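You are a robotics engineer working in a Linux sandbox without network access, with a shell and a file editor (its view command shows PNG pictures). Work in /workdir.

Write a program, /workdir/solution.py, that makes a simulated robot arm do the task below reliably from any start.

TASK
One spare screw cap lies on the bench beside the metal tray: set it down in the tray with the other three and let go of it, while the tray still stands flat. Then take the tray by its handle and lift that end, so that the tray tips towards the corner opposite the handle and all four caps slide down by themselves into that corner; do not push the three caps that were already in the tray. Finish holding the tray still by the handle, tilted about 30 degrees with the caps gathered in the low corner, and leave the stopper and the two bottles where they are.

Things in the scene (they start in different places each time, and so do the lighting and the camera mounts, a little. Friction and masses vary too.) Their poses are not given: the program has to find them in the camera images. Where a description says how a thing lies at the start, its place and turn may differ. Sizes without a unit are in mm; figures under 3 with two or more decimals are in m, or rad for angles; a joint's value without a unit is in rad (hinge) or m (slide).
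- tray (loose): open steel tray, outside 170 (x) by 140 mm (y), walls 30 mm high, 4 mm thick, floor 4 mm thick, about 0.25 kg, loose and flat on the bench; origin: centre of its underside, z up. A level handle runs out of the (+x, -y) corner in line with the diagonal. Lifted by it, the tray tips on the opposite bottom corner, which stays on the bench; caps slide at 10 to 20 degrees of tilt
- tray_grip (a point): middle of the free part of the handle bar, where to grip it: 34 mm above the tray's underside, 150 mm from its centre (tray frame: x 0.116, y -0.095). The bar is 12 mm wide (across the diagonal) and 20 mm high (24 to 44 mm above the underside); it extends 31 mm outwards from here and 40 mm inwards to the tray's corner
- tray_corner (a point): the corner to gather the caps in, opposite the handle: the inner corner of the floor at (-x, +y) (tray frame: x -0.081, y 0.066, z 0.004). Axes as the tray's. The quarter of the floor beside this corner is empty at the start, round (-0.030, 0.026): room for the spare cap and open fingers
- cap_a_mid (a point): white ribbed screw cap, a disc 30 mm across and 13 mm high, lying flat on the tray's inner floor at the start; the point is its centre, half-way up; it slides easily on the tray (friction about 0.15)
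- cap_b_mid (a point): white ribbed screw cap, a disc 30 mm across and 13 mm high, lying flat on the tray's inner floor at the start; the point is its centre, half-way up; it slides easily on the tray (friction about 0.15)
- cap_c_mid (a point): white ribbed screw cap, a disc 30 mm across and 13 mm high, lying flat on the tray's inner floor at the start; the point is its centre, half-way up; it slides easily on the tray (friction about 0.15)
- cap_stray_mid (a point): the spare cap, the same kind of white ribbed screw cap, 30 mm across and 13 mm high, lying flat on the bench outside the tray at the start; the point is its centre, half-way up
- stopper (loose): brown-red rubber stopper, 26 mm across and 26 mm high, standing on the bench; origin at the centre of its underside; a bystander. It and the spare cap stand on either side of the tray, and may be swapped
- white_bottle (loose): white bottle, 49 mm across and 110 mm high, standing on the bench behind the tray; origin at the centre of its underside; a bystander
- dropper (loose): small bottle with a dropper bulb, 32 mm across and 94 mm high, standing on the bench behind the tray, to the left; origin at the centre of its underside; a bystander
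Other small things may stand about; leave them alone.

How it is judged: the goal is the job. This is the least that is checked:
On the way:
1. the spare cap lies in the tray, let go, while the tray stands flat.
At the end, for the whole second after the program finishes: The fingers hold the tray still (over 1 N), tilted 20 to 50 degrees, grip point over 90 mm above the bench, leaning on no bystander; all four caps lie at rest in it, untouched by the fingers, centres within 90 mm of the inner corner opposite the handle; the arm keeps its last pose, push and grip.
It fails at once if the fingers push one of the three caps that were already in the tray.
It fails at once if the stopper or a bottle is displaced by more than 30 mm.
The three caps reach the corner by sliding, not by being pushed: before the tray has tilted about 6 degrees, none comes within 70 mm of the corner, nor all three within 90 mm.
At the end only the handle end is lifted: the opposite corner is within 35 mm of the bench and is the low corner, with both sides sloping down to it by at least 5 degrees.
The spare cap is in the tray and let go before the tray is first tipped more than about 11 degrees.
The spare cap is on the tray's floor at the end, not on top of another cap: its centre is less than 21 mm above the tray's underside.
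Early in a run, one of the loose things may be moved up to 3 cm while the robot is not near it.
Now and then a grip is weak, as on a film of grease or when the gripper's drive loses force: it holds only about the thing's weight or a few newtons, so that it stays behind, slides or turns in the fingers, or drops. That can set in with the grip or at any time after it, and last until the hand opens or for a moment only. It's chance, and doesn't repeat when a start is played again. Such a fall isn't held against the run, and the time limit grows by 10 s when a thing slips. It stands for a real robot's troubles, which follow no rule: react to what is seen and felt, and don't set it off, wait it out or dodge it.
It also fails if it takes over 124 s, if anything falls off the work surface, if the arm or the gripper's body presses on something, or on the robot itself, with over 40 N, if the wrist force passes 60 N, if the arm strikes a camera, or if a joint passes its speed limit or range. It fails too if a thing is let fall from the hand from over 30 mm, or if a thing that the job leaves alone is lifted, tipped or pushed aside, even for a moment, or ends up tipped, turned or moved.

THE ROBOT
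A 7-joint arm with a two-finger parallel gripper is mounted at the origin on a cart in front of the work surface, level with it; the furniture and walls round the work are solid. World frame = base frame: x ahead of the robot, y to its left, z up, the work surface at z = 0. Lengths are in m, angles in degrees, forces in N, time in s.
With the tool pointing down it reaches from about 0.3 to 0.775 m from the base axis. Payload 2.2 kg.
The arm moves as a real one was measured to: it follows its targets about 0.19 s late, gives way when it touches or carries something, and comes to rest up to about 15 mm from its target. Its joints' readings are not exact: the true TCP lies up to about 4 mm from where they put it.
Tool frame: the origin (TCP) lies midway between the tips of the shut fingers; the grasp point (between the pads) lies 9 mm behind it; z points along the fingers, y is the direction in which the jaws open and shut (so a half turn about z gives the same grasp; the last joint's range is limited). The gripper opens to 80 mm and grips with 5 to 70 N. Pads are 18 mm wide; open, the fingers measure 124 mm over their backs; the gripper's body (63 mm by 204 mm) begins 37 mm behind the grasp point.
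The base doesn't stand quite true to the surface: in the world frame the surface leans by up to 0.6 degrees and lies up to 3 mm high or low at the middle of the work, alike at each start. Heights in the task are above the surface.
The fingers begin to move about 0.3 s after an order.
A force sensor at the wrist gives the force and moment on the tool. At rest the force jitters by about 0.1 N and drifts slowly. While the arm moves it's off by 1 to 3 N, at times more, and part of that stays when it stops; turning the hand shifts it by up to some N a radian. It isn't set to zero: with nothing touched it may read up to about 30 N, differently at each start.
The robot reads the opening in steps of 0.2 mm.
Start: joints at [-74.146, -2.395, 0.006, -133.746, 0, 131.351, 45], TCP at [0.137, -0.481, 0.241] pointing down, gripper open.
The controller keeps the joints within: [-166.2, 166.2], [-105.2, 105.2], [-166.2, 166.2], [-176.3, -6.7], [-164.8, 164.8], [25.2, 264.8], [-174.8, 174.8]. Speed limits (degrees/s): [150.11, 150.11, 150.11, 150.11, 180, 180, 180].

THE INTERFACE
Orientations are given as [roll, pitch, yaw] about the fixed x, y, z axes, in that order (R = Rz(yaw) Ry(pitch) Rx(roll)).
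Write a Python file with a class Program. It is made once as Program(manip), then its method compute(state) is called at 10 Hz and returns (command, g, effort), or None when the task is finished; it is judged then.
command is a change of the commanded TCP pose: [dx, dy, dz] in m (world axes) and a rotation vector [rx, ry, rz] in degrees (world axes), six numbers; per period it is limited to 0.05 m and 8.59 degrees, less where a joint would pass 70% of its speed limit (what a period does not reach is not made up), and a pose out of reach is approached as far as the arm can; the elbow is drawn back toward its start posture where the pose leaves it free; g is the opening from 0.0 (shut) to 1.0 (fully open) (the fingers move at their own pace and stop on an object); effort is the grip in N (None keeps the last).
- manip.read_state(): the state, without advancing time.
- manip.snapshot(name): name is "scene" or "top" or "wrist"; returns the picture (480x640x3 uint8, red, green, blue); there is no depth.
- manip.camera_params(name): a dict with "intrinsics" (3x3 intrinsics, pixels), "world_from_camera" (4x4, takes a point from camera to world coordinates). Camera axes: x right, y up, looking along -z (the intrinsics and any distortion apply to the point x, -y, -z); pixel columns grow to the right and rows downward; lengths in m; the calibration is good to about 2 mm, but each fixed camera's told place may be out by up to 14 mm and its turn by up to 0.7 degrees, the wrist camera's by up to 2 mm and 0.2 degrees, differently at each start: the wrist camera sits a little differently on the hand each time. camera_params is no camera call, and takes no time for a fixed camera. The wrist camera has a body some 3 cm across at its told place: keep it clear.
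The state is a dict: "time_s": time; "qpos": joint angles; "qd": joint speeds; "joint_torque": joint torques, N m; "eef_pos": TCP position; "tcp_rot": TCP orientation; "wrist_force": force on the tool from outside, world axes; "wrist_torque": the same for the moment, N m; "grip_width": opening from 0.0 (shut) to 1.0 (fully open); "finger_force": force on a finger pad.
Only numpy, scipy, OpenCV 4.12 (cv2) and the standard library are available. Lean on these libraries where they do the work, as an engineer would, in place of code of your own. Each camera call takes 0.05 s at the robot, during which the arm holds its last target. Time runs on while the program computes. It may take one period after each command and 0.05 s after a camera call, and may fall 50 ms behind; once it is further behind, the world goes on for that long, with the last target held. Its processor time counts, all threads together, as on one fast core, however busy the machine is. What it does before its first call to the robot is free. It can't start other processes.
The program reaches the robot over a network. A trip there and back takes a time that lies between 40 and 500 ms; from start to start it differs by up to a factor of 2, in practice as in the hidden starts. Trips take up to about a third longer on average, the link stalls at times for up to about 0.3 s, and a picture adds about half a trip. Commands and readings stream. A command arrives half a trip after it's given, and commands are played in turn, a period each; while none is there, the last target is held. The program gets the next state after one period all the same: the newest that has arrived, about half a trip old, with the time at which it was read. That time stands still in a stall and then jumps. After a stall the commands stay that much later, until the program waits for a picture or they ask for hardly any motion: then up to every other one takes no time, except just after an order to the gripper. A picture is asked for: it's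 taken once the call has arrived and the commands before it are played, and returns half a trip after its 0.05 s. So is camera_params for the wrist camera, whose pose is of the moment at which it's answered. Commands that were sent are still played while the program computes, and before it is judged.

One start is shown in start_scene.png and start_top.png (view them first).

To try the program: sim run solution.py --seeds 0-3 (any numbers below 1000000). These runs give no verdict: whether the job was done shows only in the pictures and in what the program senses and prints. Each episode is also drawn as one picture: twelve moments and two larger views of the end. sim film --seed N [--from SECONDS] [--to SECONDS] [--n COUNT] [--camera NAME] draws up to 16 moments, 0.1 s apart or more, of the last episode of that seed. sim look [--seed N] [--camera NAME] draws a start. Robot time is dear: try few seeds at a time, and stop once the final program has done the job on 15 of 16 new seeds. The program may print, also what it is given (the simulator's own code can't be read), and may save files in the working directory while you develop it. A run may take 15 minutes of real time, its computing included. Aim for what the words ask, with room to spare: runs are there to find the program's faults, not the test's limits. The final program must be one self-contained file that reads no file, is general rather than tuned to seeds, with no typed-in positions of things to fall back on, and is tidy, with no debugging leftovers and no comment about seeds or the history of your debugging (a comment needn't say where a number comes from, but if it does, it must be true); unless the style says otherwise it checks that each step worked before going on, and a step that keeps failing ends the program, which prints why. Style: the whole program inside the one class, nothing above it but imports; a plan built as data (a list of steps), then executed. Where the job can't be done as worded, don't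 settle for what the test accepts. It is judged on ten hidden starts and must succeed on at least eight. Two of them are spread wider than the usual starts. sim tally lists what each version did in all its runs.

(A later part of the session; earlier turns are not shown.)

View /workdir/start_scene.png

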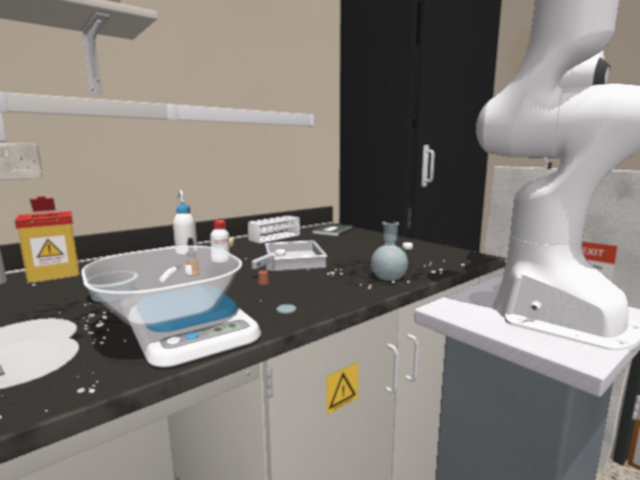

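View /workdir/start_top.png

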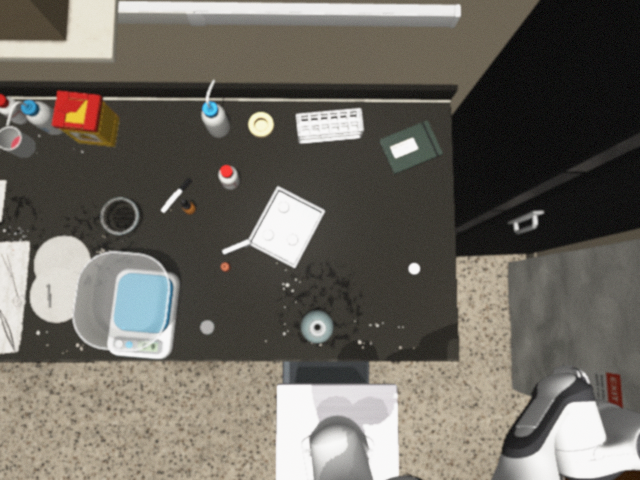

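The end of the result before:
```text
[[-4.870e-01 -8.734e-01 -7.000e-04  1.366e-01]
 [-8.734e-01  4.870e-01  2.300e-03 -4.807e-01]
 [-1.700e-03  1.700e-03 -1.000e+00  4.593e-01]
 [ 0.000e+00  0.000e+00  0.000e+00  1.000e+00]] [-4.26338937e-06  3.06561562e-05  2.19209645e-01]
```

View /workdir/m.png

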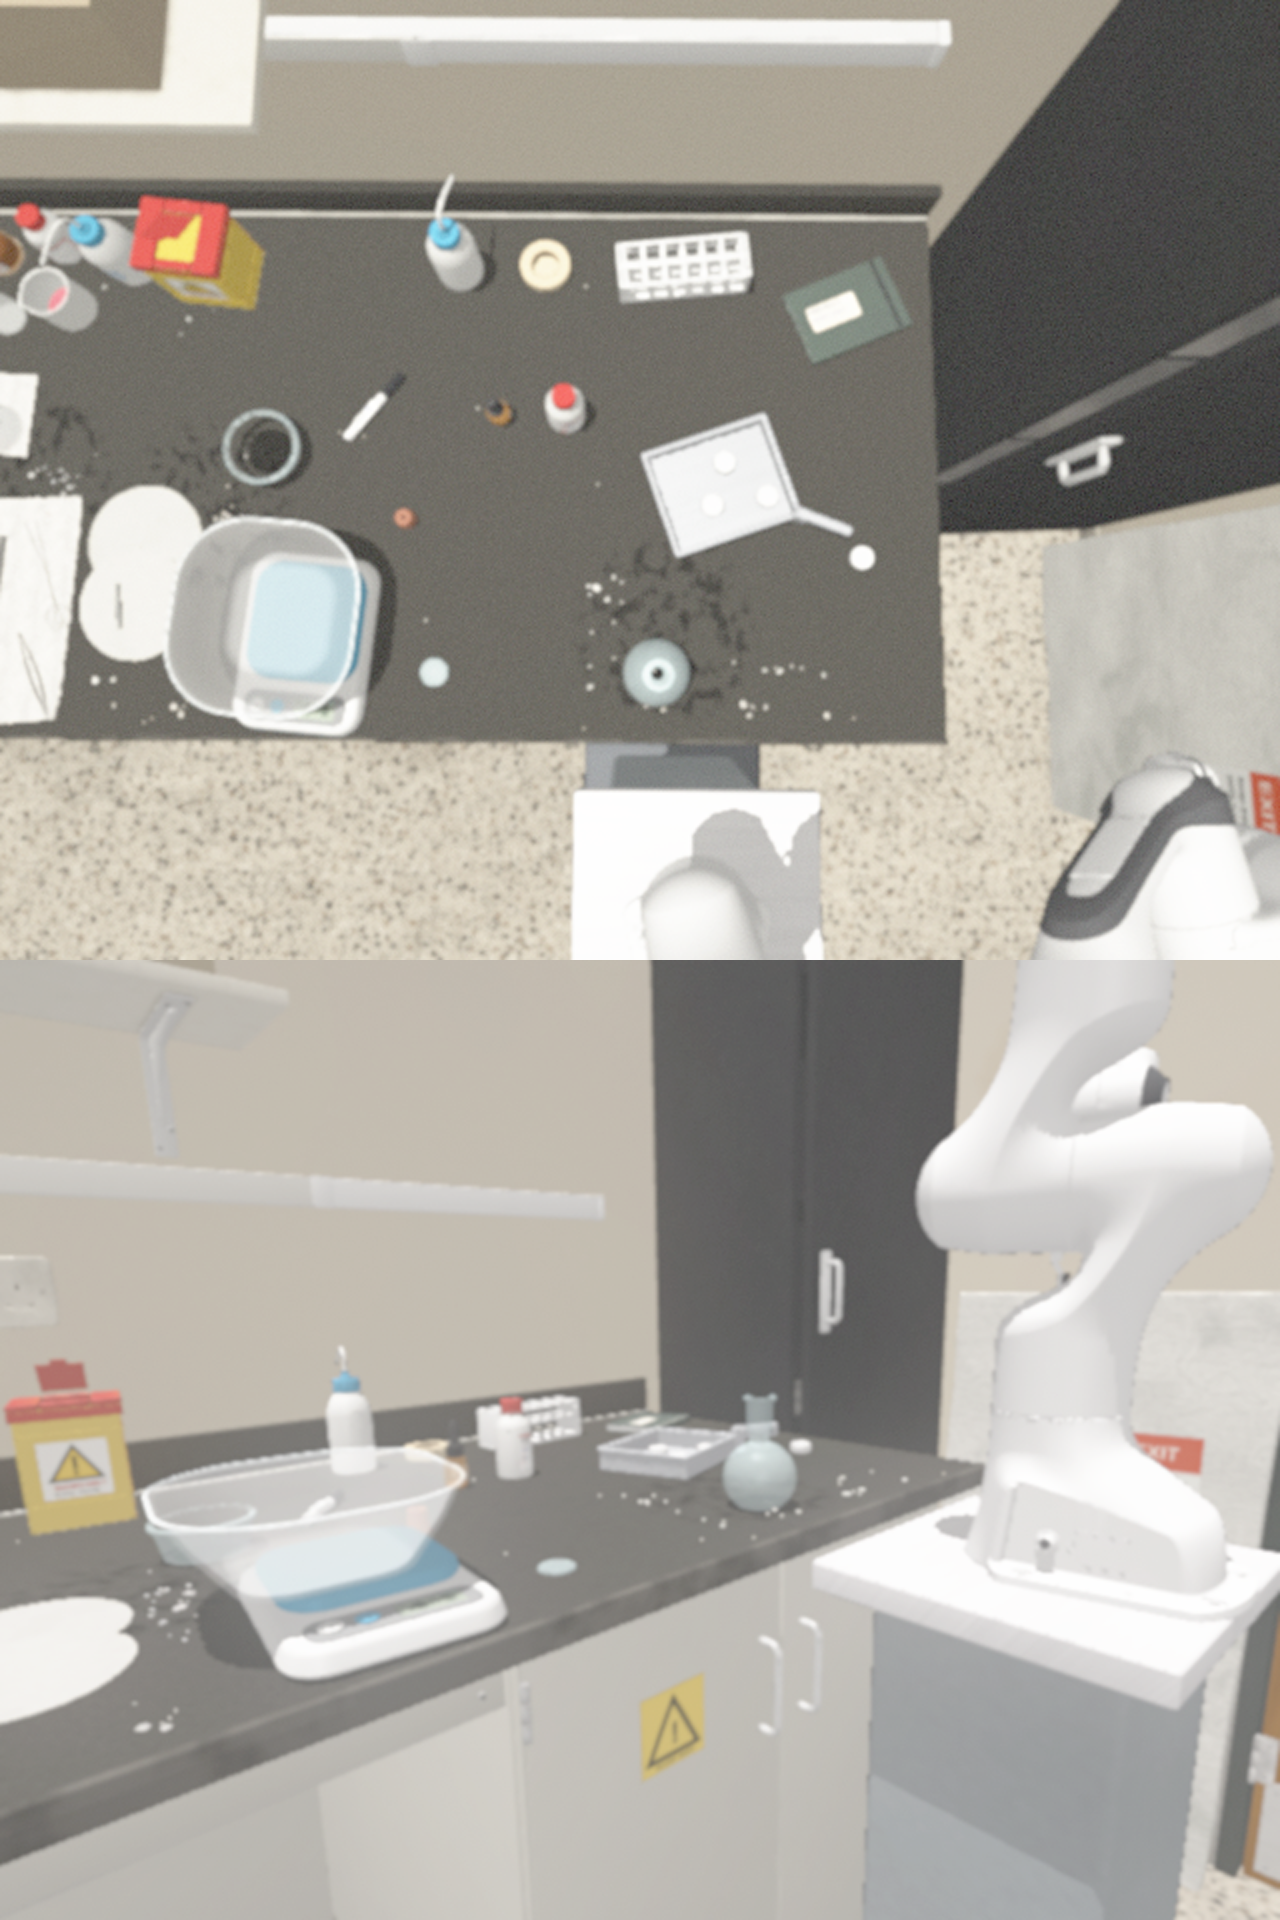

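```bash
cd /workdir; cat > p1.py <<'E'
import numpy as np, pickle, cv2, time
from scipy.spatial.transform import Rotation as Rot
class Program:
    def __init__(s,m):
        s.m=m; s.gen=None; s.g=1.; s.rec=[]; s.log=[]
    def compute(s,st):
        s.st=st
        if s.gen is None:
            s.p=np.array(st['eef_pos']); s.R=Rot.from_euler('xyz',st['tcp_rot'],degrees=True); s.gen=s.run()
        s.log.append((dict(st),s.p.copy(),s.R.as_matrix()))
        return next(s.gen,None)
    def go(s,p,yaw,v=0.25):
        R=Rot.from_euler('xyz',[180,0,yaw],degrees=True)
        d=np.array(p)-s.p; r=(R*s.R.inv()).as_rotvec(degrees=True)
        n=int(max(np.linalg.norm(d)/v*15,np.linalg.norm(r)/4,5))
        u=np.linspace(0,1,n+1); u=u*u*(3-2*u)
        for k in np.diff(u):
            s.p=s.p+d*k; s.R=Rot.from_rotvec(r*k,degrees=True)*s.R
            yield np.r_[d*k,r*k],s.g,20
        for i in range(14): yield np.zeros(6),s.g,20
        print(round(s.st['time_s'],2),'err mm',((s.st['eef_pos']-s.p)*1e3).round(1),(Rot.from_euler('xyz',s.st['tcp_rot'],degrees=True)*s.R.inv()).as_rotvec(degrees=True).round(2),s.st['wrist_force'].round(1))
    def shot(s,n):
        im=s.m.snapshot(n); c=s.m.camera_params(n); s.rec.append((n,im,c,dict(s.m.read_state()))); return im,c
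    def run(s):
        im,c=s.shot('top'); s.shot('scene')
        K,T=c['intrinsics'],c['world_from_camera']
        def bp(u,z):
            d=T[:3,:3]@np.array([(u[0]-K[0,2])/K[0,0],-(u[1]-K[1,2])/K[1,1],-1]); return T[:3,3]+d*(z-T[2,3])/d[2]
        m=(im.min(2)>130).astype(np.uint8)
        n,l,stt,ce=cv2.connectedComponentsWithStats(m)
        tray=cap=None;best=0
        for i in range(1,n):
            p=bp(ce[i],.015)
            if .3<p[0]<.8 and -.3<p[1]<.4:
                if 2200<stt[i,4]<4500: tray=p
                if 70<stt[i,4]<150 and abs(stt[i,2]-stt[i,3])<3 and im[int(ce[i,1]),int(ce[i,0])].min()>best: cap=p;best=im[int(ce[i,1]),int(ce[i,0])].min()
        print(tray,cap)
        yield from s.go([.4,-.25,.32],-30)
        s.shot('wrist')
        yield from s.go([tray[0],tray[1],.32],0)
        s.shot('wrist');s.shot('top')
        yield from s.go([tray[0],tray[1],.18],0)
        s.shot('wrist')
        yield from s.go([tray[0],tray[1],.18],80)
        s.shot('wrist')
        yield from s.go([.5,.25,.32],0)
        s.shot('wrist')
        yield from s.go([cap[0],cap[1],.18],0)
        s.shot('wrist')
        yield from s.go([cap[0],cap[1],.09],0)
        s.shot('wrist')
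        for d in ([.003,0,0],[.003,0,0],[0,.003,0],[0,0,-.003],[0,0,-.003]):
            yield from s.go(s.p+d,0)
        s.g=0.
        yield from s.go(s.p,0)
        s.shot('wrist')
        pickle.dump((s.rec,s.log),open(f'd/e_{int(tray[0]*1e3)}_{int(tray[1]*1e3)}.pk','wb'))
E
sim run p1.py --seeds 8; sim run p1.py --seeds 25; ls d
```

```text
seed 8: ran (47.96 s)
  peaks (forces smoothed over 0.04 s; joint_speed as a share of its limit): {'wrist_N': 1.54, 'joint_speed': 0.45}
  printed:
    [ 0.6305613  -0.04049495  0.015     ] [ 0.32560884 -0.27039496  0.015     ]
    4.87 err mm [-1.5  0.5 -3.8] [-0.76 -0.66 -0.65] [-0.   1.3 14. ]
    9.38 err mm [-1.8 -0.8 -3.9] [-0.03 -0.84 -0.3 ] [ 0.5  1.3 14.1]
    13.7 err mm [-1.9 -1.7 -5.8] [-0.32  0.95 -0.3 ] [ 0.3  1.2 13.7]
    18.43 err mm [-1.2 -0.9 -4.2] [ 0.17  0.71 -0.67] [ 0.8  1.5 13.2]
    23.14 err mm [ 3.4 -3.  -7.3] [-0.51 -0.88  0.78] [ 0.3  1.2 14.2]
    29.16 err mm [-4.3  3.8  0.3] [ 0.06  0.68 -0.33] [-0.   0.9 13.9]
    32.38 err mm [-2.6  2.5 -3.1] [ 0.19  0.83 -0.4 ] [ 0.1  1.3 13.9]
    35.58 err mm [-2.3  3.2 -2.3] [ 0.49  0.35 -0.35] [ 0.3  1.1 13.7]
    37.48 err mm [-2.4  3.3 -1.2] [ 0.52  0.05 -0.12] [ 0.3  0.6 13.8]
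    39.38 err mm [-1.2  1.8 -1.3] [0.56 0.03 0.24] [ 0.2  0.7 13.8]
    41.28 err mm [-1.2  1.8  1.7] [0.57 0.03 0.23] [ 0.3  0.7 13.7]
    43.18 err mm [-2.3  2.6  1.8] [0.75 0.27 0.23] [ 0.7  0.5 13.7]
    45.08 err mm [-2.3  2.6  1.8] [0.75 0.27 0.23] [ 0.3  0.6 14. ]
seed 8 drawn, picture: /workdir/pics/film_2_8.png
1 run
seed 25: ran (44.53 s)
  peaks (forces smoothed over 0.04 s; joint_speed as a share of its limit): {'wrist_N': 1.71, 'joint_speed': 0.44}
  printed:
    [0.55085018 0.00183729 0.015     ] [0.56416131 0.29468547 0.015     ]
    4.77 err mm [-1.5  0.5 -3.7] [-0.74 -0.68 -0.65] [  1.  -13.3   1.3]
    9.09 err mm [-2.1  0.  -3.7] [ 0.62 -0.93  0.16] [  1.1 -13.2   1.1]
    13.26 err mm [-2.2 -0.8 -5.1] [0.54 1.01 0.33] [  1.2 -13.5   1. ]
    17.88 err mm [-1.9  0.4 -5. ] [ 0.54  0.95 -0.89] [  0.9 -13.5   1.1]
    22.5 err mm [ 1.7 -3.6 -5.8] [-0.39 -0.94  0.74] [  1.1 -13.4   0.5]
    26.02 err mm [-4.2 -3.7 -3.1] [0.16 0.77 0.36] [  1.1 -13.6   0.9]
    29.15 err mm [-3.  -3.6 -4.8] [-0.15  0.79  0.34] [  1.1 -13.2   0.9]
    32.27 err mm [-3.4 -4.4 -3.3] [-0.32  0.44  0.29] [  0.5 -13.4   0.8]
    34.17 err mm [-3.9 -4.8 -1.6] [-0.33  0.15  0.2 ] [  1.1 -13.7   1.1]
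    36.08 err mm [-4.1 -5.2 -0.7] [-0.31  0.02  0.43] [  1.4 -13.5   0.9]
    37.98 err mm [-4.7 -5.6  0.4] [-0.41  0.17  0.44] [  1.5 -13.4   1.1]
    39.88 err mm [-5.3 -6.   0.7] [-0.52  0.35  0.44] [  1.  -13.8   1.1]
    41.77 err mm [-5.3 -6.   0.7] [-0.52  0.35  0.44] [  1.  -13.8   1.1]
seed 25 drawn, picture: /workdir/pics/film_3_25.png
1 run
e_550_1.pk
e_630_-40.pk
```

```bash
cd /workdir; python3 -c "
import cv2,numpy as np,pickle
from scipy.spatial.transform import Rotation as Rot
np.set_printoptions(precision=4,suppress=True)
for j,f in enumerate(['d/e_630_-40.pk','d/e_550_1.pk']):
    rec,log=pickle.load(open(f,'rb'))
    for n,im,c,st in rec:
        if n=='wrist':
            R=Rot.from_euler('xyz',st['tcp_rot'],degrees=True).as_matrix();T=c['world_from_camera']
            print(R.T@(T[:3,3]-st['eef_pos']),Rot.from_matrix(R.T@T[:3,:3]).as_euler('xyz',degrees=True),st['time_s'],c['intrinsics'][0])
    c=[r[1][...,::-1] for r in rec[2:]]
    cv2.imwrite(f'm{j}.png',np.vstack([np.hstack(c[i:i+3]) for i in (0,3,6)]))
print([ (round(l[0]['time_s'],2), round(l[0]['grip_width'],2)) for l in log[-20:]])
for l in log[30:90]: print(round(l[0]['time_s'],2), l[1], l[0]['eef_pos'], np.abs(l[0]['qd']).max().round(2))
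"
```

View /workdir/m0.png

View /workdir/m1.png

```text
[ 0.0688 -0.0088 -0.0923] [161.3019   0.0104  90.048 ] 6.1833 [376.3358   0.     320.6139]
[ 0.0688 -0.0088 -0.0923] [161.3017   0.0105  90.048 ] 10.7 [376.3358   0.     320.6139]
[ 0.0688 -0.0088 -0.0923] [161.302    0.0106  90.0483] 15.0333 [376.3358   0.     320.6139]
[ 0.0688 -0.0088 -0.0923] [161.3019   0.0104  90.0483] 19.7417 [376.3358   0.     320.6139]
[ 0.0688 -0.0088 -0.0923] [161.3018   0.0107  90.048 ] 24.4583 [376.3358   0.     320.6139]
[ 0.0688 -0.0088 -0.0923] [161.3019   0.0105  90.0485] 30.475 [376.3358   0.     320.6139]
[ 0.0688 -0.0088 -0.0923] [161.3019   0.0106  90.0481] 33.6833 [376.3358   0.     320.6139]
[ 0.0688 -0.0088 -0.0923] [161.3019   0.0106  90.048 ] 46.4083 [376.3358   0.     320.6139]
[ 0.0688 -0.0088 -0.0923] [161.302    0.0106  90.0483] 5.9917 [376.3358   0.     320.6139]
[ 0.0688 -0.0088 -0.0923] [161.3012   0.0106  90.048 ] 10.3167 [376.3358   0.     320.6139]
[ 0.0688 -0.0088 -0.0923] [161.3015   0.0106  90.0479] 14.475 [376.3358   0.     320.6139]
[ 0.0688 -0.0088 -0.0923] [161.3018   0.0106  90.0481] 19.1 [376.3358   0.     320.6139]
[ 0.0688 -0.0088 -0.0923] [161.3017   0.0104  90.0482] 23.725 [376.3358   0.     320.6139]
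[ 0.0688 -0.0088 -0.0923] [161.3021   0.0104  90.0483] 27.25 [376.3358   0.     320.6139]
[ 0.0688 -0.0088 -0.0923] [161.3023   0.0105  90.0481] 30.375 [376.3358   0.     320.6139]
[ 0.0688 -0.0088 -0.0923] [161.3018   0.0106  90.048 ] 42.9917 [376.3358   0.     320.6139]
[(39.88, 1.0), (39.98, 1.0), (40.08, 1.0), (40.17, 1.0), (40.27, 1.0), (40.38, 1.0), (40.48, 1.0), (40.58, 1.0), (40.67, 0.99), (40.77, 0.9), (40.88, 0.78), (40.98, 0.65), (41.08, 0.53), (41.17, 0.4), (41.27, 0.28), (41.38, 0.15), (41.48, 0.04), (41.58, 0.01), (41.67, 0.01), (41.77, 0.01)]
4.27 [ 0.4  -0.25  0.32] [ 0.398  -0.25    0.3162] 4.76
4.37 [ 0.4  -0.25  0.32] [ 0.398  -0.2503  0.316 ] 4.72
4.47 [ 0.4  -0.25  0.32] [ 0.3981 -0.2502  0.316 ] 4.57
4.57 [ 0.4  -0.25  0.32] [ 0.3982 -0.25    0.3161] 4.51
4.67 [ 0.4  -0.25  0.32] [ 0.3984 -0.2497  0.3162] 4.29
4.77 [ 0.4  -0.25  0.32] [ 0.3985 -0.2495  0.3163] 4.12
6.09 [ 0.4015 -0.2475  0.32  ] [ 0.3992 -0.2484  0.3163] 0.06
6.19 [ 0.4058 -0.2404  0.32  ] [ 0.3992 -0.2484  0.3163] 0.03
6.29 [ 0.4124 -0.2292  0.32  ] [ 0.3992 -0.2484  0.3163] 0.04
6.39 [ 0.4211 -0.2147  0.32  ] [ 0.3992 -0.2484  0.3163] 0.04
6.49 [ 0.4315 -0.1975  0.32  ] [ 0.3992 -0.2484  0.3163] 0.06
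6.59 [ 0.4431 -0.178   0.32  ] [ 0.3993 -0.2483  0.3163] 0.95
6.7 [ 0.4557 -0.1571  0.32  ] [ 0.4002 -0.2468  0.3162] 3.94
6.79 [ 0.4688 -0.1352  0.32  ] [ 0.4026 -0.2428  0.3162] 8.62
6.89 [ 0.4821 -0.113   0.32  ] [ 0.4074 -0.2349  0.3161] 13.77
6.99 [ 0.4952 -0.0911  0.32  ] [ 0.4145 -0.2231  0.3162] 15.59
7.09 [ 0.5077 -0.0701  0.32  ] [ 0.4237 -0.2076  0.3164] 16.45
7.19 [ 0.5194 -0.0507  0.32  ] [ 0.4345 -0.1891  0.3166] 17.61
7.29 [ 0.5297 -0.0334  0.32  ] [ 0.4464 -0.1685  0.3168] 18.51
7.39 [ 0.5384 -0.0189  0.32  ] [ 0.4587 -0.1469  0.3171] 18.33
7.49 [ 0.5451 -0.0078  0.32  ] [ 0.4709 -0.1254  0.3173] 18.15
7.59 [ 0.5493 -0.0007  0.32  ] [ 0.4833 -0.1036  0.3174] 18.16
7.69 [0.5509 0.0018 0.32  ] [ 0.4956 -0.0817  0.3176] 17.81
7.79 [0.5509 0.0018 0.32  ] [ 0.5073 -0.061   0.3176] 17.08
7.9 [0.5509 0.0018 0.32  ] [ 0.5189 -0.041   0.3176] 16.85
7.99 [0.5509 0.0018 0.32  ] [ 0.5276 -0.0265  0.3174] 15.96
8.09 [0.5509 0.0018 0.32  ] [ 0.5356 -0.0138  0.3171] 13.82
8.19 [0.5509 0.0018 0.32  ] [ 0.5418 -0.0045  0.3167] 10.48
8.29 [0.5509 0.0018 0.32  ] [0.5459 0.0012 0.3162] 6.29
8.4 [0.5509 0.0018 0.32  ] [0.548  0.0033 0.3158] 3.9
8.49 [0.5509 0.0018 0.32  ] [0.5486 0.0029 0.3158] 5.31
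8.58 [0.5509 0.0018 0.32  ] [0.5487 0.0021 0.316 ] 5.64
8.69 [0.5509 0.0018 0.32  ] [0.5488 0.0016 0.3163] 5.39
8.79 [0.5509 0.0018 0.32  ] [0.5488 0.0015 0.3163] 5.33
8.89 [0.5509 0.0018 0.32  ] [0.5488 0.0017 0.3163] 5.19
8.99 [0.5509 0.0018 0.32  ] [0.5488 0.0018 0.3163] 4.96
9.09 [0.5509 0.0018 0.32  ] [0.5488 0.0019 0.3163] 4.77
11.16 [0.5509 0.0018 0.314 ] [0.5488 0.0019 0.3163] 0.06
11.26 [0.5509 0.0018 0.2981] [0.5488 0.0019 0.3163] 0.05
11.36 [0.5509 0.0018 0.2757] [0.5488 0.0019 0.3163] 0.03
11.46 [0.5509 0.0018 0.25  ] [0.5488 0.0019 0.3163] 0.03
11.56 [0.5509 0.0018 0.2243] [0.5488 0.0019 0.3163] 0.04
11.66 [0.5509 0.0018 0.2019] [0.5488 0.0019 0.3162] 0.86
11.76 [0.5509 0.0018 0.186 ] [0.5487 0.0018 0.3144] 3.76
11.86 [0.5509 0.0018 0.18  ] [0.5479 0.0017 0.3072] 9.36
11.96 [0.5509 0.0018 0.18  ] [0.5481 0.0014 0.2915] 25.74
12.05 [0.5509 0.0018 0.18  ] [0.5484 0.0011 0.2701] 33.46
12.16 [0.5509 0.0018 0.18  ] [0.5483 0.001  0.2406] 35.02
12.26 [0.5509 0.0018 0.18  ] [0.5479 0.001  0.2142] 30.23
12.36 [0.5509 0.0018 0.18  ] [0.5475 0.0011 0.1928] 20.58
12.46 [0.5509 0.0018 0.18  ] [0.5475 0.0012 0.1797] 9.85
12.56 [0.5509 0.0018 0.18  ] [0.548  0.0013 0.1751] 2.83
12.66 [0.5509 0.0018 0.18  ] [0.5484 0.0013 0.1751] 2.49
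12.76 [0.5509 0.0018 0.18  ] [0.5486 0.0015 0.1751] 2.47
12.86 [0.5509 0.0018 0.18  ] [0.5486 0.0015 0.1751] 2.38
12.96 [0.5509 0.0018 0.18  ] [0.5486 0.0014 0.175 ] 2.28
13.06 [0.5509 0.0018 0.18  ] [0.5487 0.0013 0.175 ] 2.21
13.16 [0.5509 0.0018 0.18  ] [0.5487 0.0012 0.1749] 2.11
13.26 [0.5509 0.0018 0.18  ] [0.5487 0.0011 0.1749] 2.06
14.57 [0.5509 0.0018 0.18  ] [0.5487 0.0006 0.1747] 0.03
```

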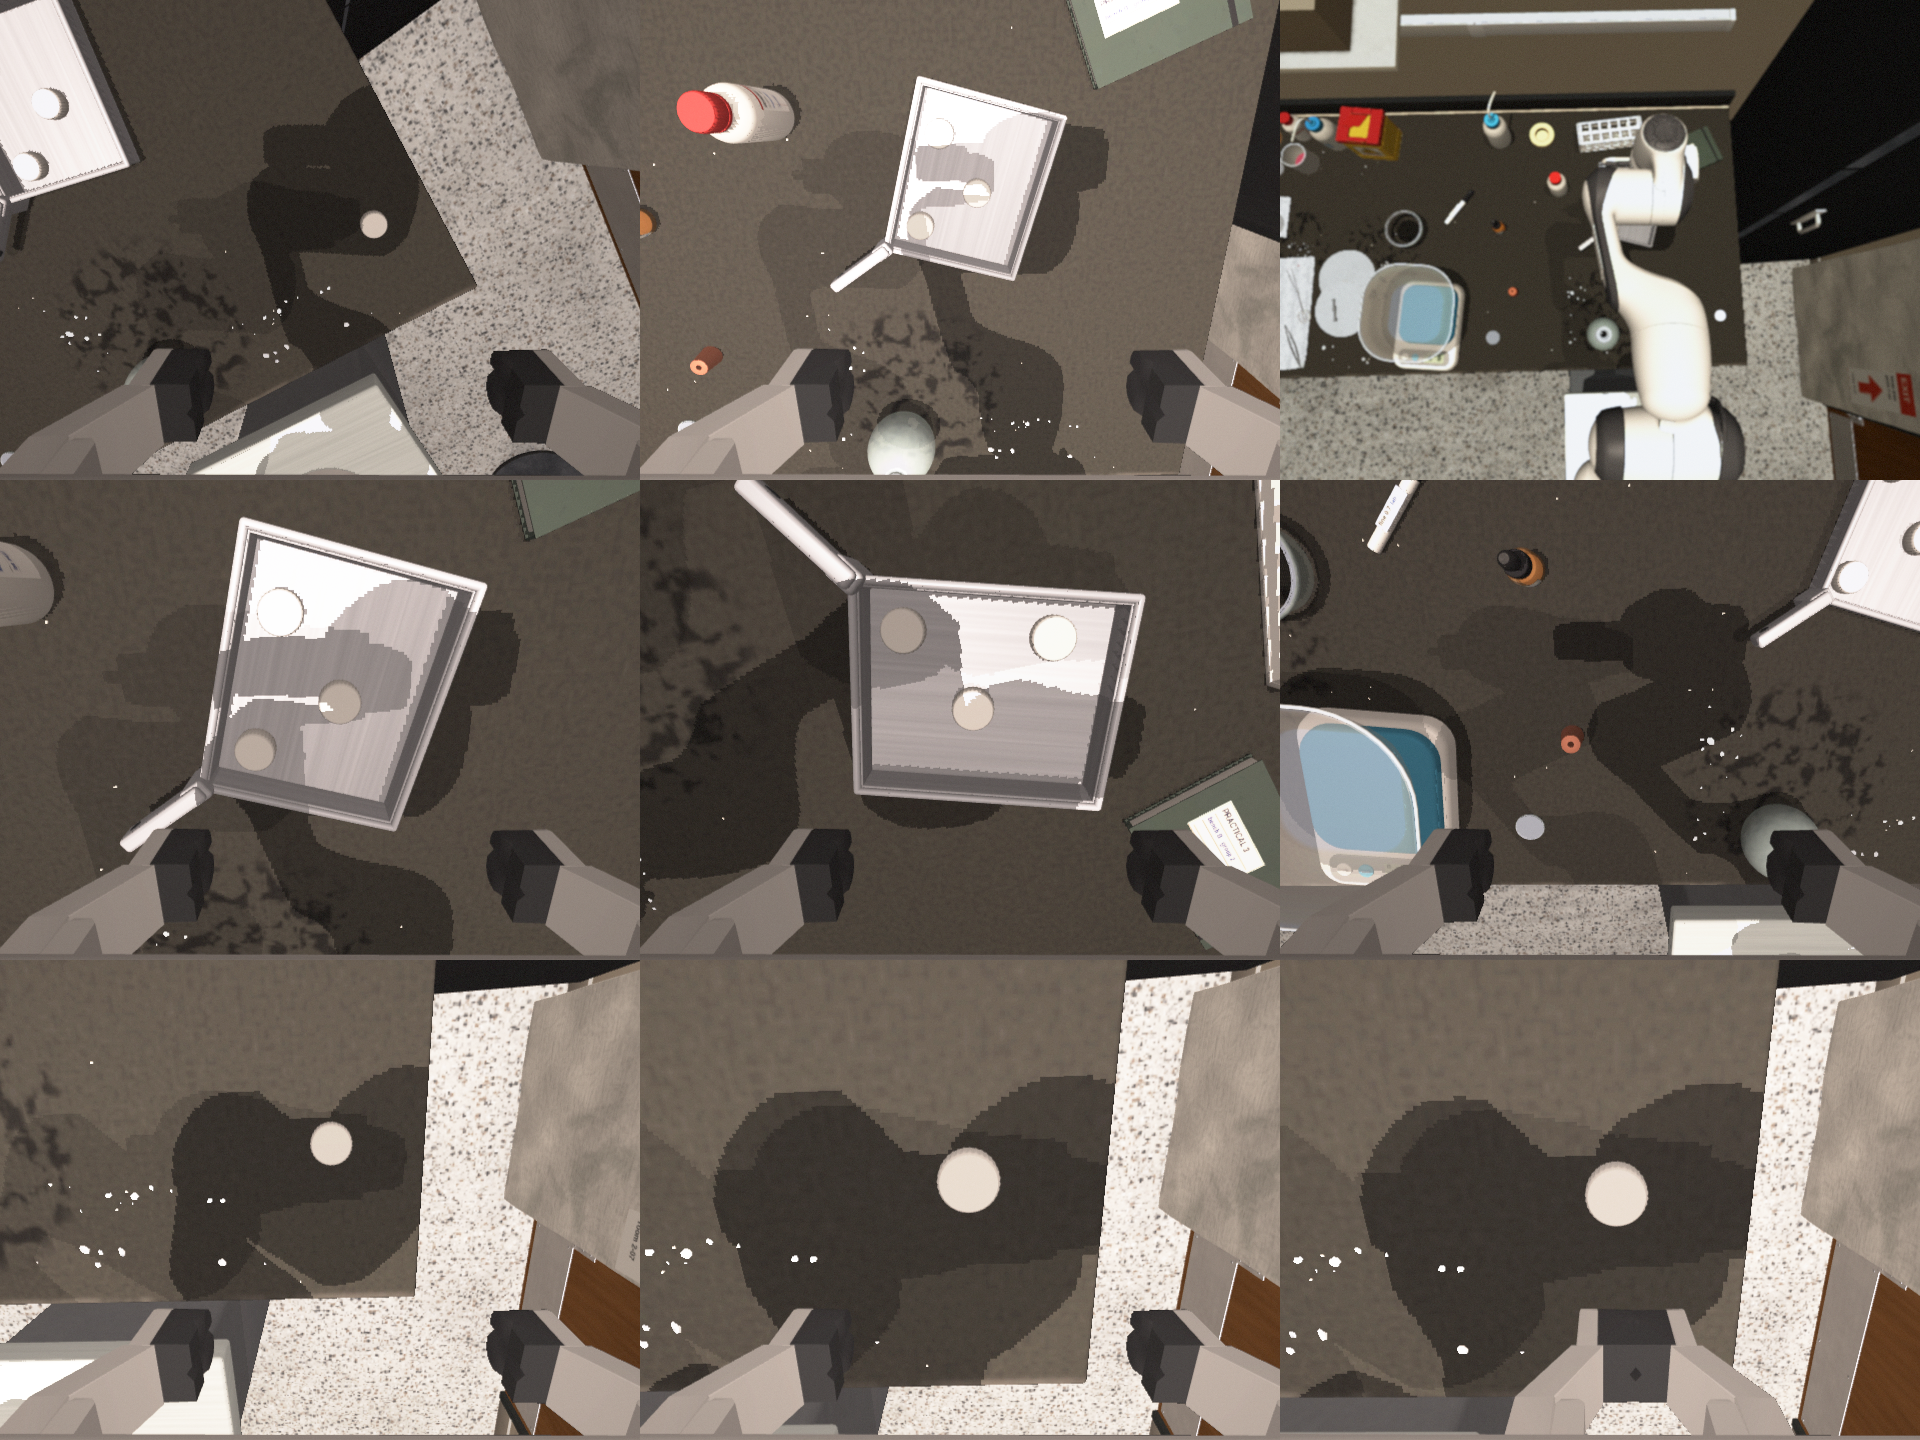

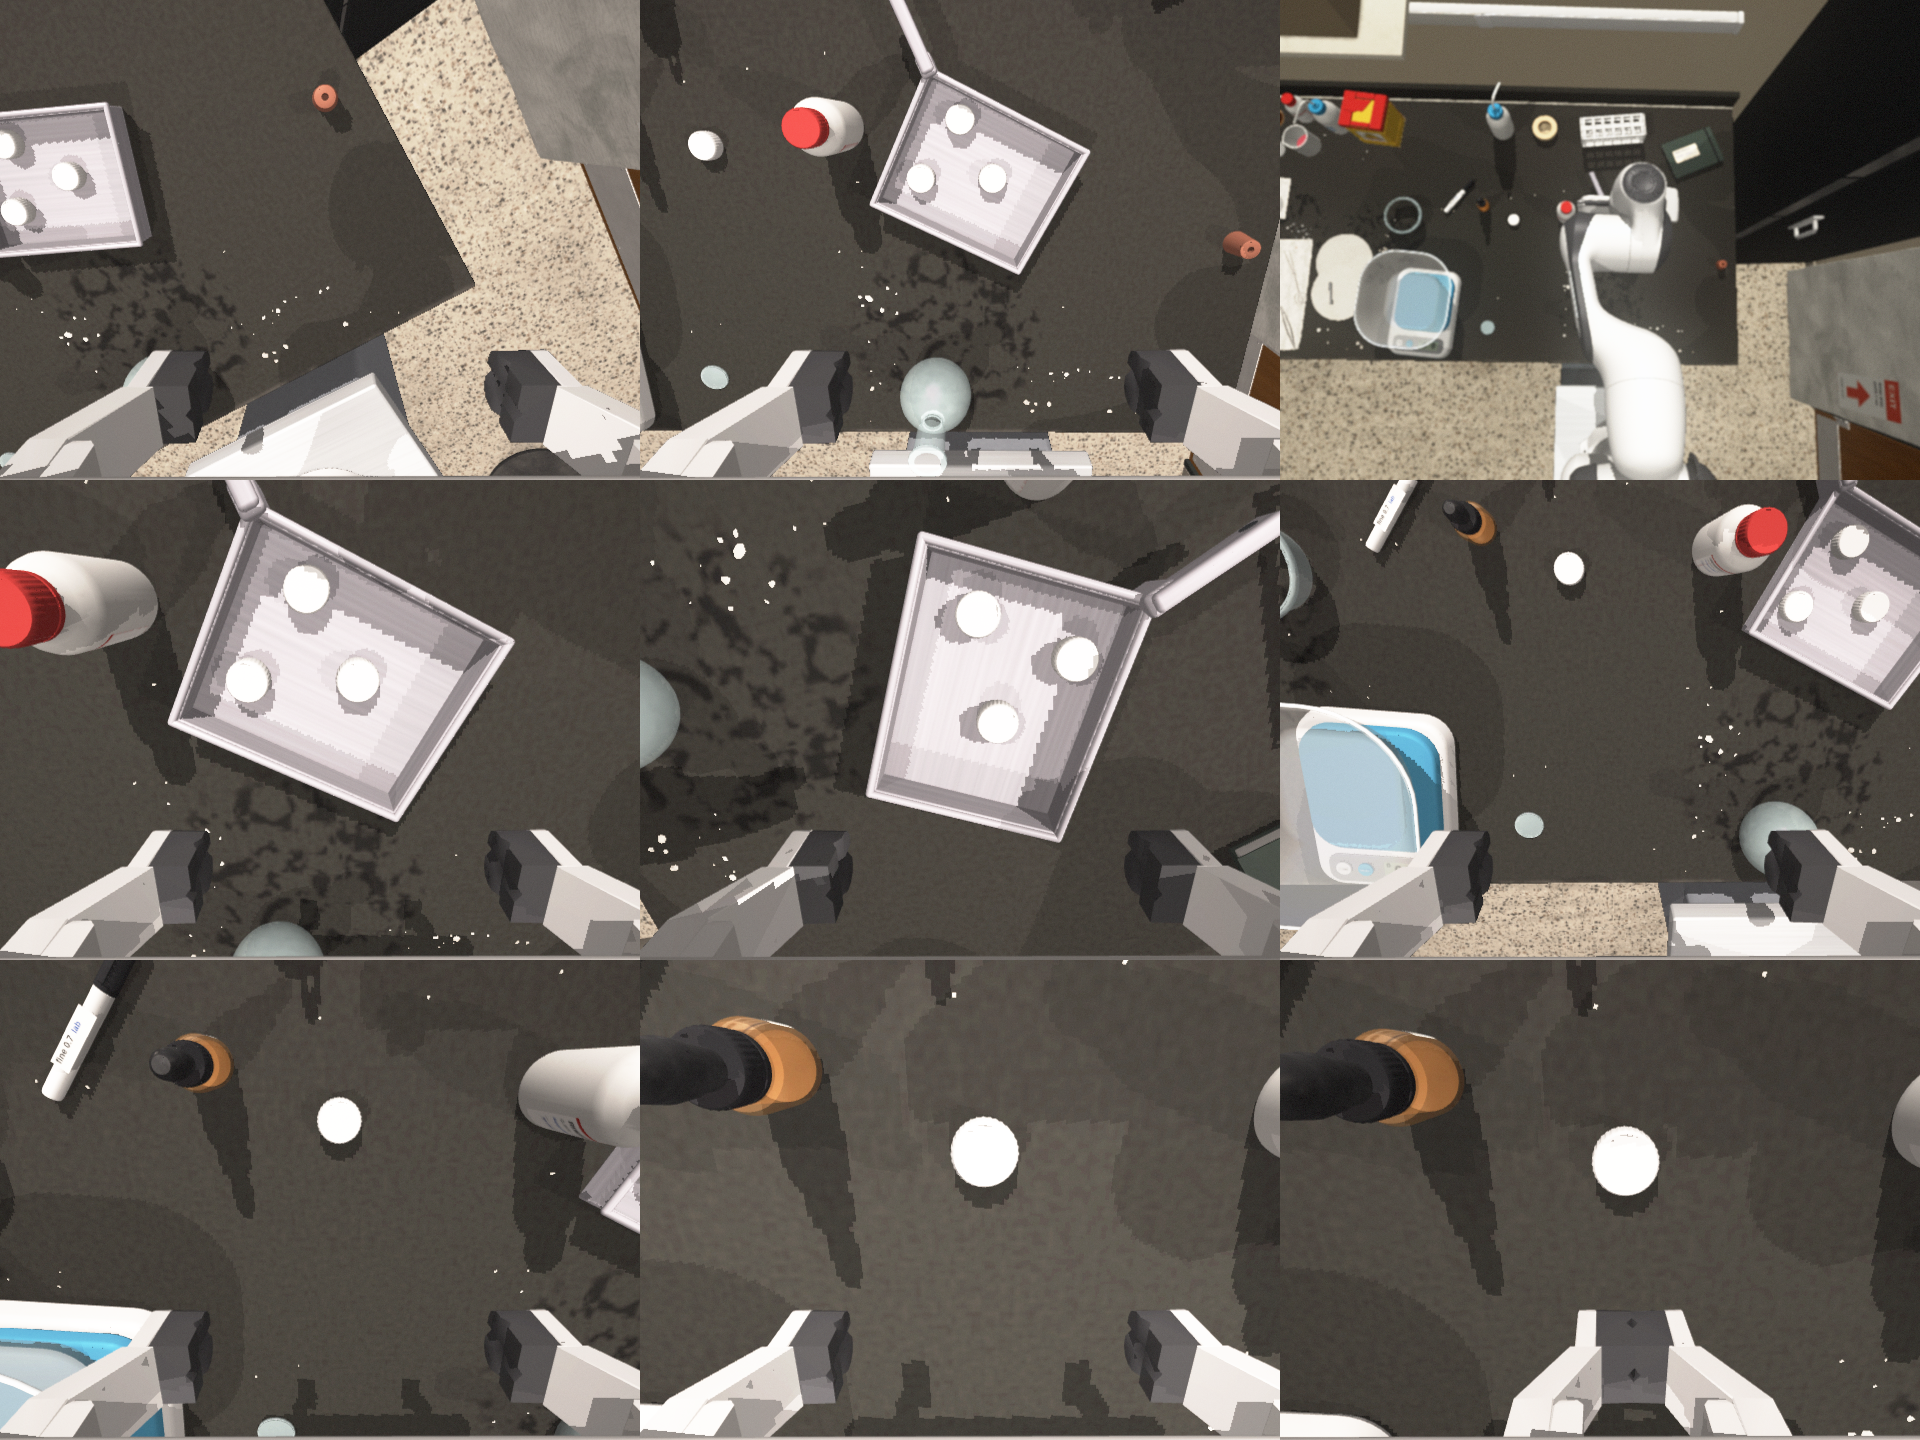

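```bash
cd /workdir; cat > st.py <<'E'
import cv2,numpy as np,pickle
np.set_printoptions(precision=3,suppress=True,linewidth=200)
R=[pickle.load(open(f,'rb')) for f in ['d/e_630_-40.pk','d/e_550_1.pk']]
for rec,log in R:
    for n,im,c,st in rec:
        if n=='wrist': print(st['qpos'].round(0),st['tcp_rot'][2].round(),np.degrees(np.arctan2(st['eef_pos'][1],st['eef_pos'][0])).round())
        if n=='top': print(c['intrinsics'].ravel(),c['world_from_camera'][:3].ravel())
def blobs(im,amin,roi=None):
    h=cv2.cvtColor(cv2.GaussianBlur(im,(3,3),0),cv2.COLOR_RGB2HSV_FULL).astype(float); H=(h[...,0]*360/256+180)%360-180
    m=((h[...,1]>115)&(h[...,2]>70)&(H>-20)&(H<45)).astype(np.uint8)
    n,l,s,c=cv2.connectedComponentsWithStats(m)
    o=[]
    for i in range(1,n):
        if s[i,4]>=amin and (roi is None or (150<c[i,0]<465 and 140<c[i,1]<350)): o.append((round(np.median(H[l==i])),int(np.median(h[...,1][l==i])),int(np.median(h[...,2][l==i])),int(s[i,4])))
    return sorted(o)
for i in list(range(1,9))+list(range(11,35)):
    print(i,blobs(cv2.imread(f'pics/look_{i}.png')[...,::-1].copy(),8,1))
for rec,log in R:
    for n,im,c,st in rec:
        if n=='wrist': print(blobs(im,100))
E
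python3 st.py
python3 -c "
import cv2,numpy as np,pickle
rec,log=pickle.load(open('d/e_550_1.pk','rb'))
a=cv2.resize(rec[5][1][:360,:540,::-1],None,fx=2,fy=2,interpolation=cv2.INTER_CUBIC)
b=cv2.resize(rec[1][1][180:300,160:340,::-1],None,fx=6,fy=6,interpolation=cv2.INTER_CUBIC)
cv2.imwrite('m.png',np.vstack([a,b]))"
```

View /workdir/m.png

```text
[502.311   0.    314.909   0.    502.311 243.124   0.      0.      1.   ] [-0.031  0.987 -0.159  0.329 -0.999 -0.03   0.009  0.072  0.004  0.159  0.987  1.371]
[ -41.  -14.    9. -134.    3.  122.   41.] -31.0 -32.0
[ -12.   14.    9. -101.   -3.  116.   44.] -0.0 -4.0
[502.311   0.    314.909   0.    502.311 243.124   0.      0.      1.   ] [-0.031  0.987 -0.159  0.329 -0.999 -0.03   0.009  0.072  0.004  0.159  0.987  1.371]
[  -7.   24.    4. -108.   -3.  131.   44.] -0.0 -4.0
[ -10.   24.    6. -108.   -4.  131.  -36.] 80.0 -4.0
[  21.    2.    5. -117.   -1.  120.   71.] 1.0 26.0
[ -25.   -9.  -15. -152.   -4.  142.    9.] -0.0 -40.0
[ -32.    7.   -7. -152.    2.  158.    4.] -0.0 -40.0
[ -38.    8.   -1. -152.    2.  158.    5.] 0.0 -39.0
[502.311   0.    314.909   0.    502.311 243.124   0.      0.      1.   ] [ 0.024  0.99  -0.137  0.333 -1.     0.026  0.017  0.082  0.021  0.137  0.99   1.363]
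[ -41.  -14.    9. -134.    3.  122.   41.] -31.0 -32.0
[ -11.   -0.   11. -119.    1.  120.   44.] 0.0 0.0
[502.311   0.    314.909   0.    502.311 243.124   0.      0.      1.   ] [ 0.024  0.99  -0.137  0.333 -1.     0.026  0.017  0.082  0.021  0.137  0.99   1.363]
[  -5.   12.    5. -126.   -1.  137.   45.] 0.0 0.0
[  -5.   12.    5. -126.   -1.  137.  -33.] 79.0 0.0
[  20.    2.    6. -117.   -1.  120.   71.] 1.0 26.0
[  25.   24.    3. -108.   -1.  131.   73.] 0.0 27.0
[  26.   33.    2. -108.   -1.  140.   73.] 0.0 27.0
[  27.   34.    1. -107.   -1.  140.   73.] 0.0 27.0
1 [(1, 194, 227, 133), (17, 144, 148, 88), (28, 159, 105, 72)]
2 [(3, 196, 230, 144), (18, 154, 139, 95), (28, 167, 116, 69)]
3 [(3, 195, 221, 137), (17, 149, 137, 97), (28, 171, 99, 69)]
4 [(3, 192, 234, 125), (17, 138, 160, 79), (28, 164, 105, 72)]
5 [(3, 190, 243, 134), (17, 147, 164, 87), (30, 174, 111, 94)]
6 [(3, 186, 242, 135), (17, 151, 164, 89), (28, 170, 108, 91)]
7 [(3, 189, 222, 130), (15, 139, 151, 71), (28, 158, 99, 68)]
8 [(3, 196, 233, 139), (17, 147, 154, 86), (28, 161, 100, 65)]
11 [(3, 193, 234, 146), (18, 154, 157, 100), (27, 167, 110, 89)]
12 [(3, 193, 224, 142), (17, 149, 146, 81), (28, 171, 105, 64)]
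13 [(3, 191, 226, 133), (17, 145, 150, 85), (27, 159, 117, 80)]
14 [(3, 192, 233, 106), (15, 149, 147, 93), (28, 163, 98, 70)]
15 [(3, 190, 236, 120), (17, 144, 147, 81), (28, 171, 104, 86)]
16 [(3, 194, 220, 141), (18, 132, 161, 66), (28, 163, 103, 79)]
17 [(3, 196, 222, 145), (17, 148, 150, 95), (28, 161, 105, 86)]
18 [(3, 188, 236, 144), (17, 137, 183, 72), (28, 166, 120, 88)]
19 [(3, 192, 237, 131), (17, 148, 162, 84), (28, 165, 108, 71)]
20 [(4, 193, 222, 149), (17, 154, 142, 93), (27, 162, 102, 82)]
21 [(3, 192, 235, 127), (17, 147, 144, 91), (28, 164, 114, 60)]
22 [(3, 191, 224, 130), (17, 140, 158, 74), (27, 158, 103, 73)]
23 [(3, 187, 235, 117), (17, 145, 161, 92), (28, 157, 123, 83)]
24 [(3, 188, 233, 122), (17, 144, 163, 77), (28, 151, 113, 54)]
25 [(3, 190, 239, 134), (17, 149, 164, 89), (27, 167, 106, 84)]
26 [(3, 197, 227, 145), (17, 152, 148, 106), (27, 159, 111, 64)]
27 [(3, 189, 233, 128), (17, 146, 167, 79), (28, 169, 101, 65)]
28 [(3, 183, 234, 120), (17, 144, 143, 88), (28, 163, 99, 79)]
29 [(1, 196, 216, 143), (15, 135, 158, 69), (28, 156, 100, 67)]
30 [(3, 195, 226, 140), (17, 149, 138, 85), (28, 176, 105, 75)]
31 [(1, 194, 222, 142), (15, 141, 148, 79), (28, 175, 102, 88)]
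32 [(3, 196, 224, 142), (17, 151, 144, 96), (28, 164, 101, 89)]
33 [(1, 189, 226, 131), (15, 139, 150, 78), (28, 155, 105, 64)]
34 [(3, 197, 224, 142), (18, 147, 151, 87), (28, 179, 100, 65)]
[]
[(3, 144, 255, 1961), (15, 133, 123, 382), (25, 158, 189, 308), (25, 169, 92, 743)]
[]
[]
[(15, 138, 139, 484), (25, 160, 134, 480)]
[(25, 140, 101, 168), (25, 170, 89, 755), (25, 171, 90, 6131)]
[(25, 148, 102, 194), (25, 170, 91, 187), (25, 170, 94, 4114)]
[(25, 145, 104, 466), (25, 170, 95, 9021)]
[(15, 127, 206, 514), (27, 136, 94, 256), (27, 170, 82, 182)]
[(1, 170, 249, 1592), (15, 130, 164, 715), (27, 171, 84, 1252)]
[(1, 176, 172, 4236)]
[]
[(1, 179, 225, 2051), (27, 153, 138, 622)]
[(27, 154, 148, 1138)]
[(27, 152, 182, 4126), (28, 122, 191, 232)]
[(27, 154, 151, 4271)]
```

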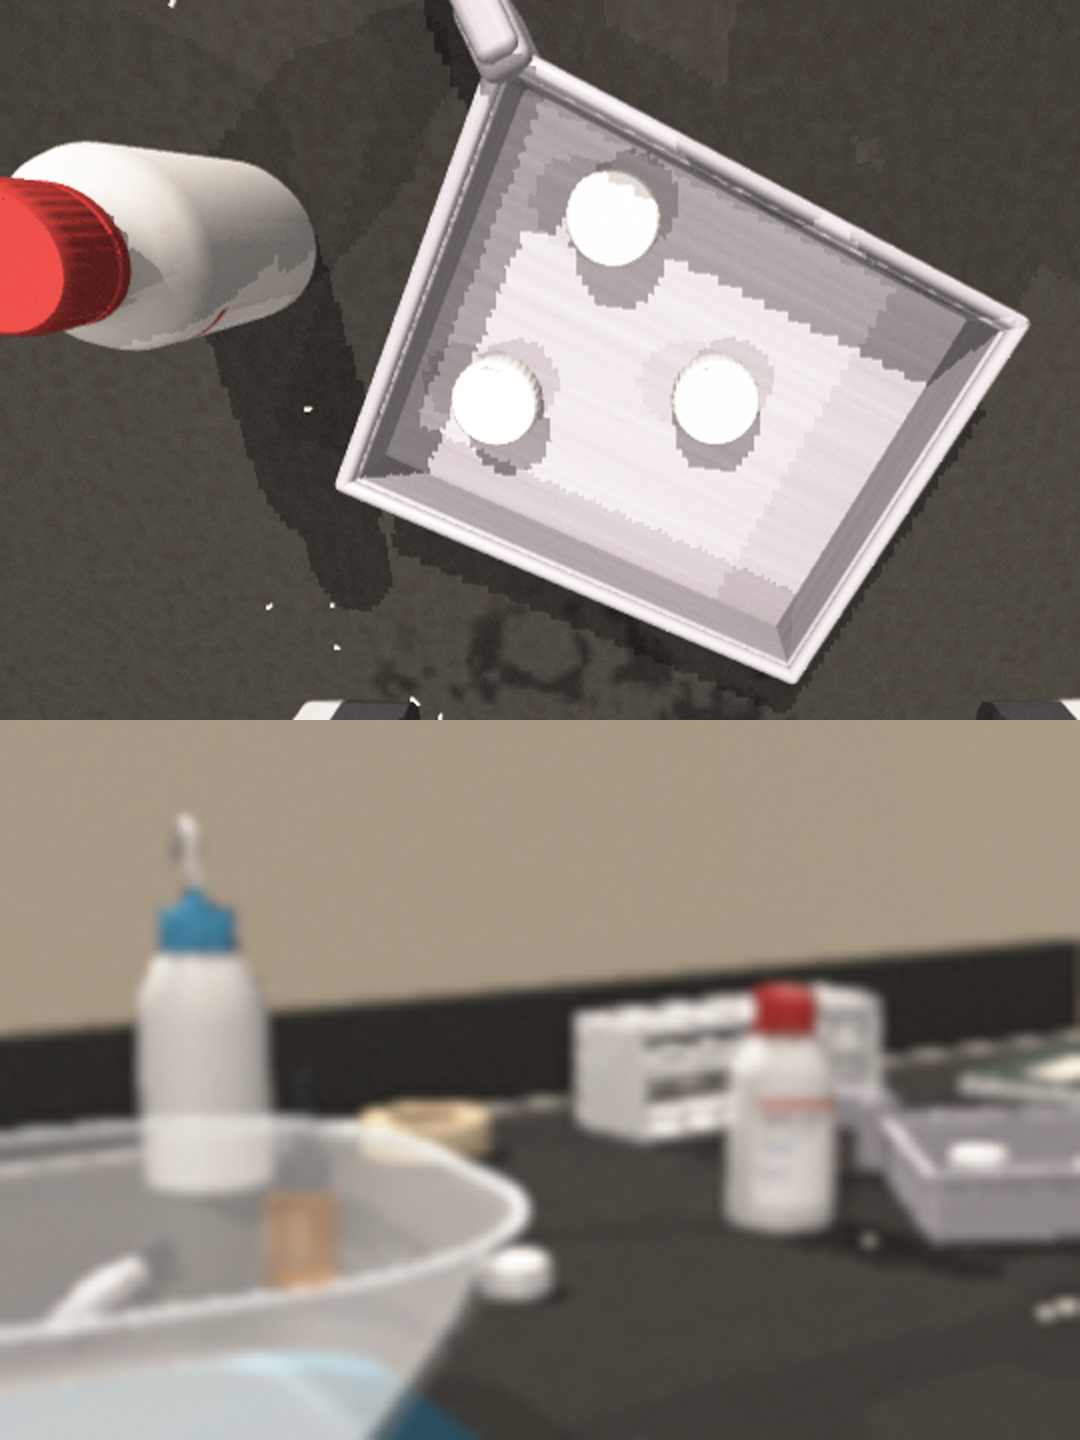

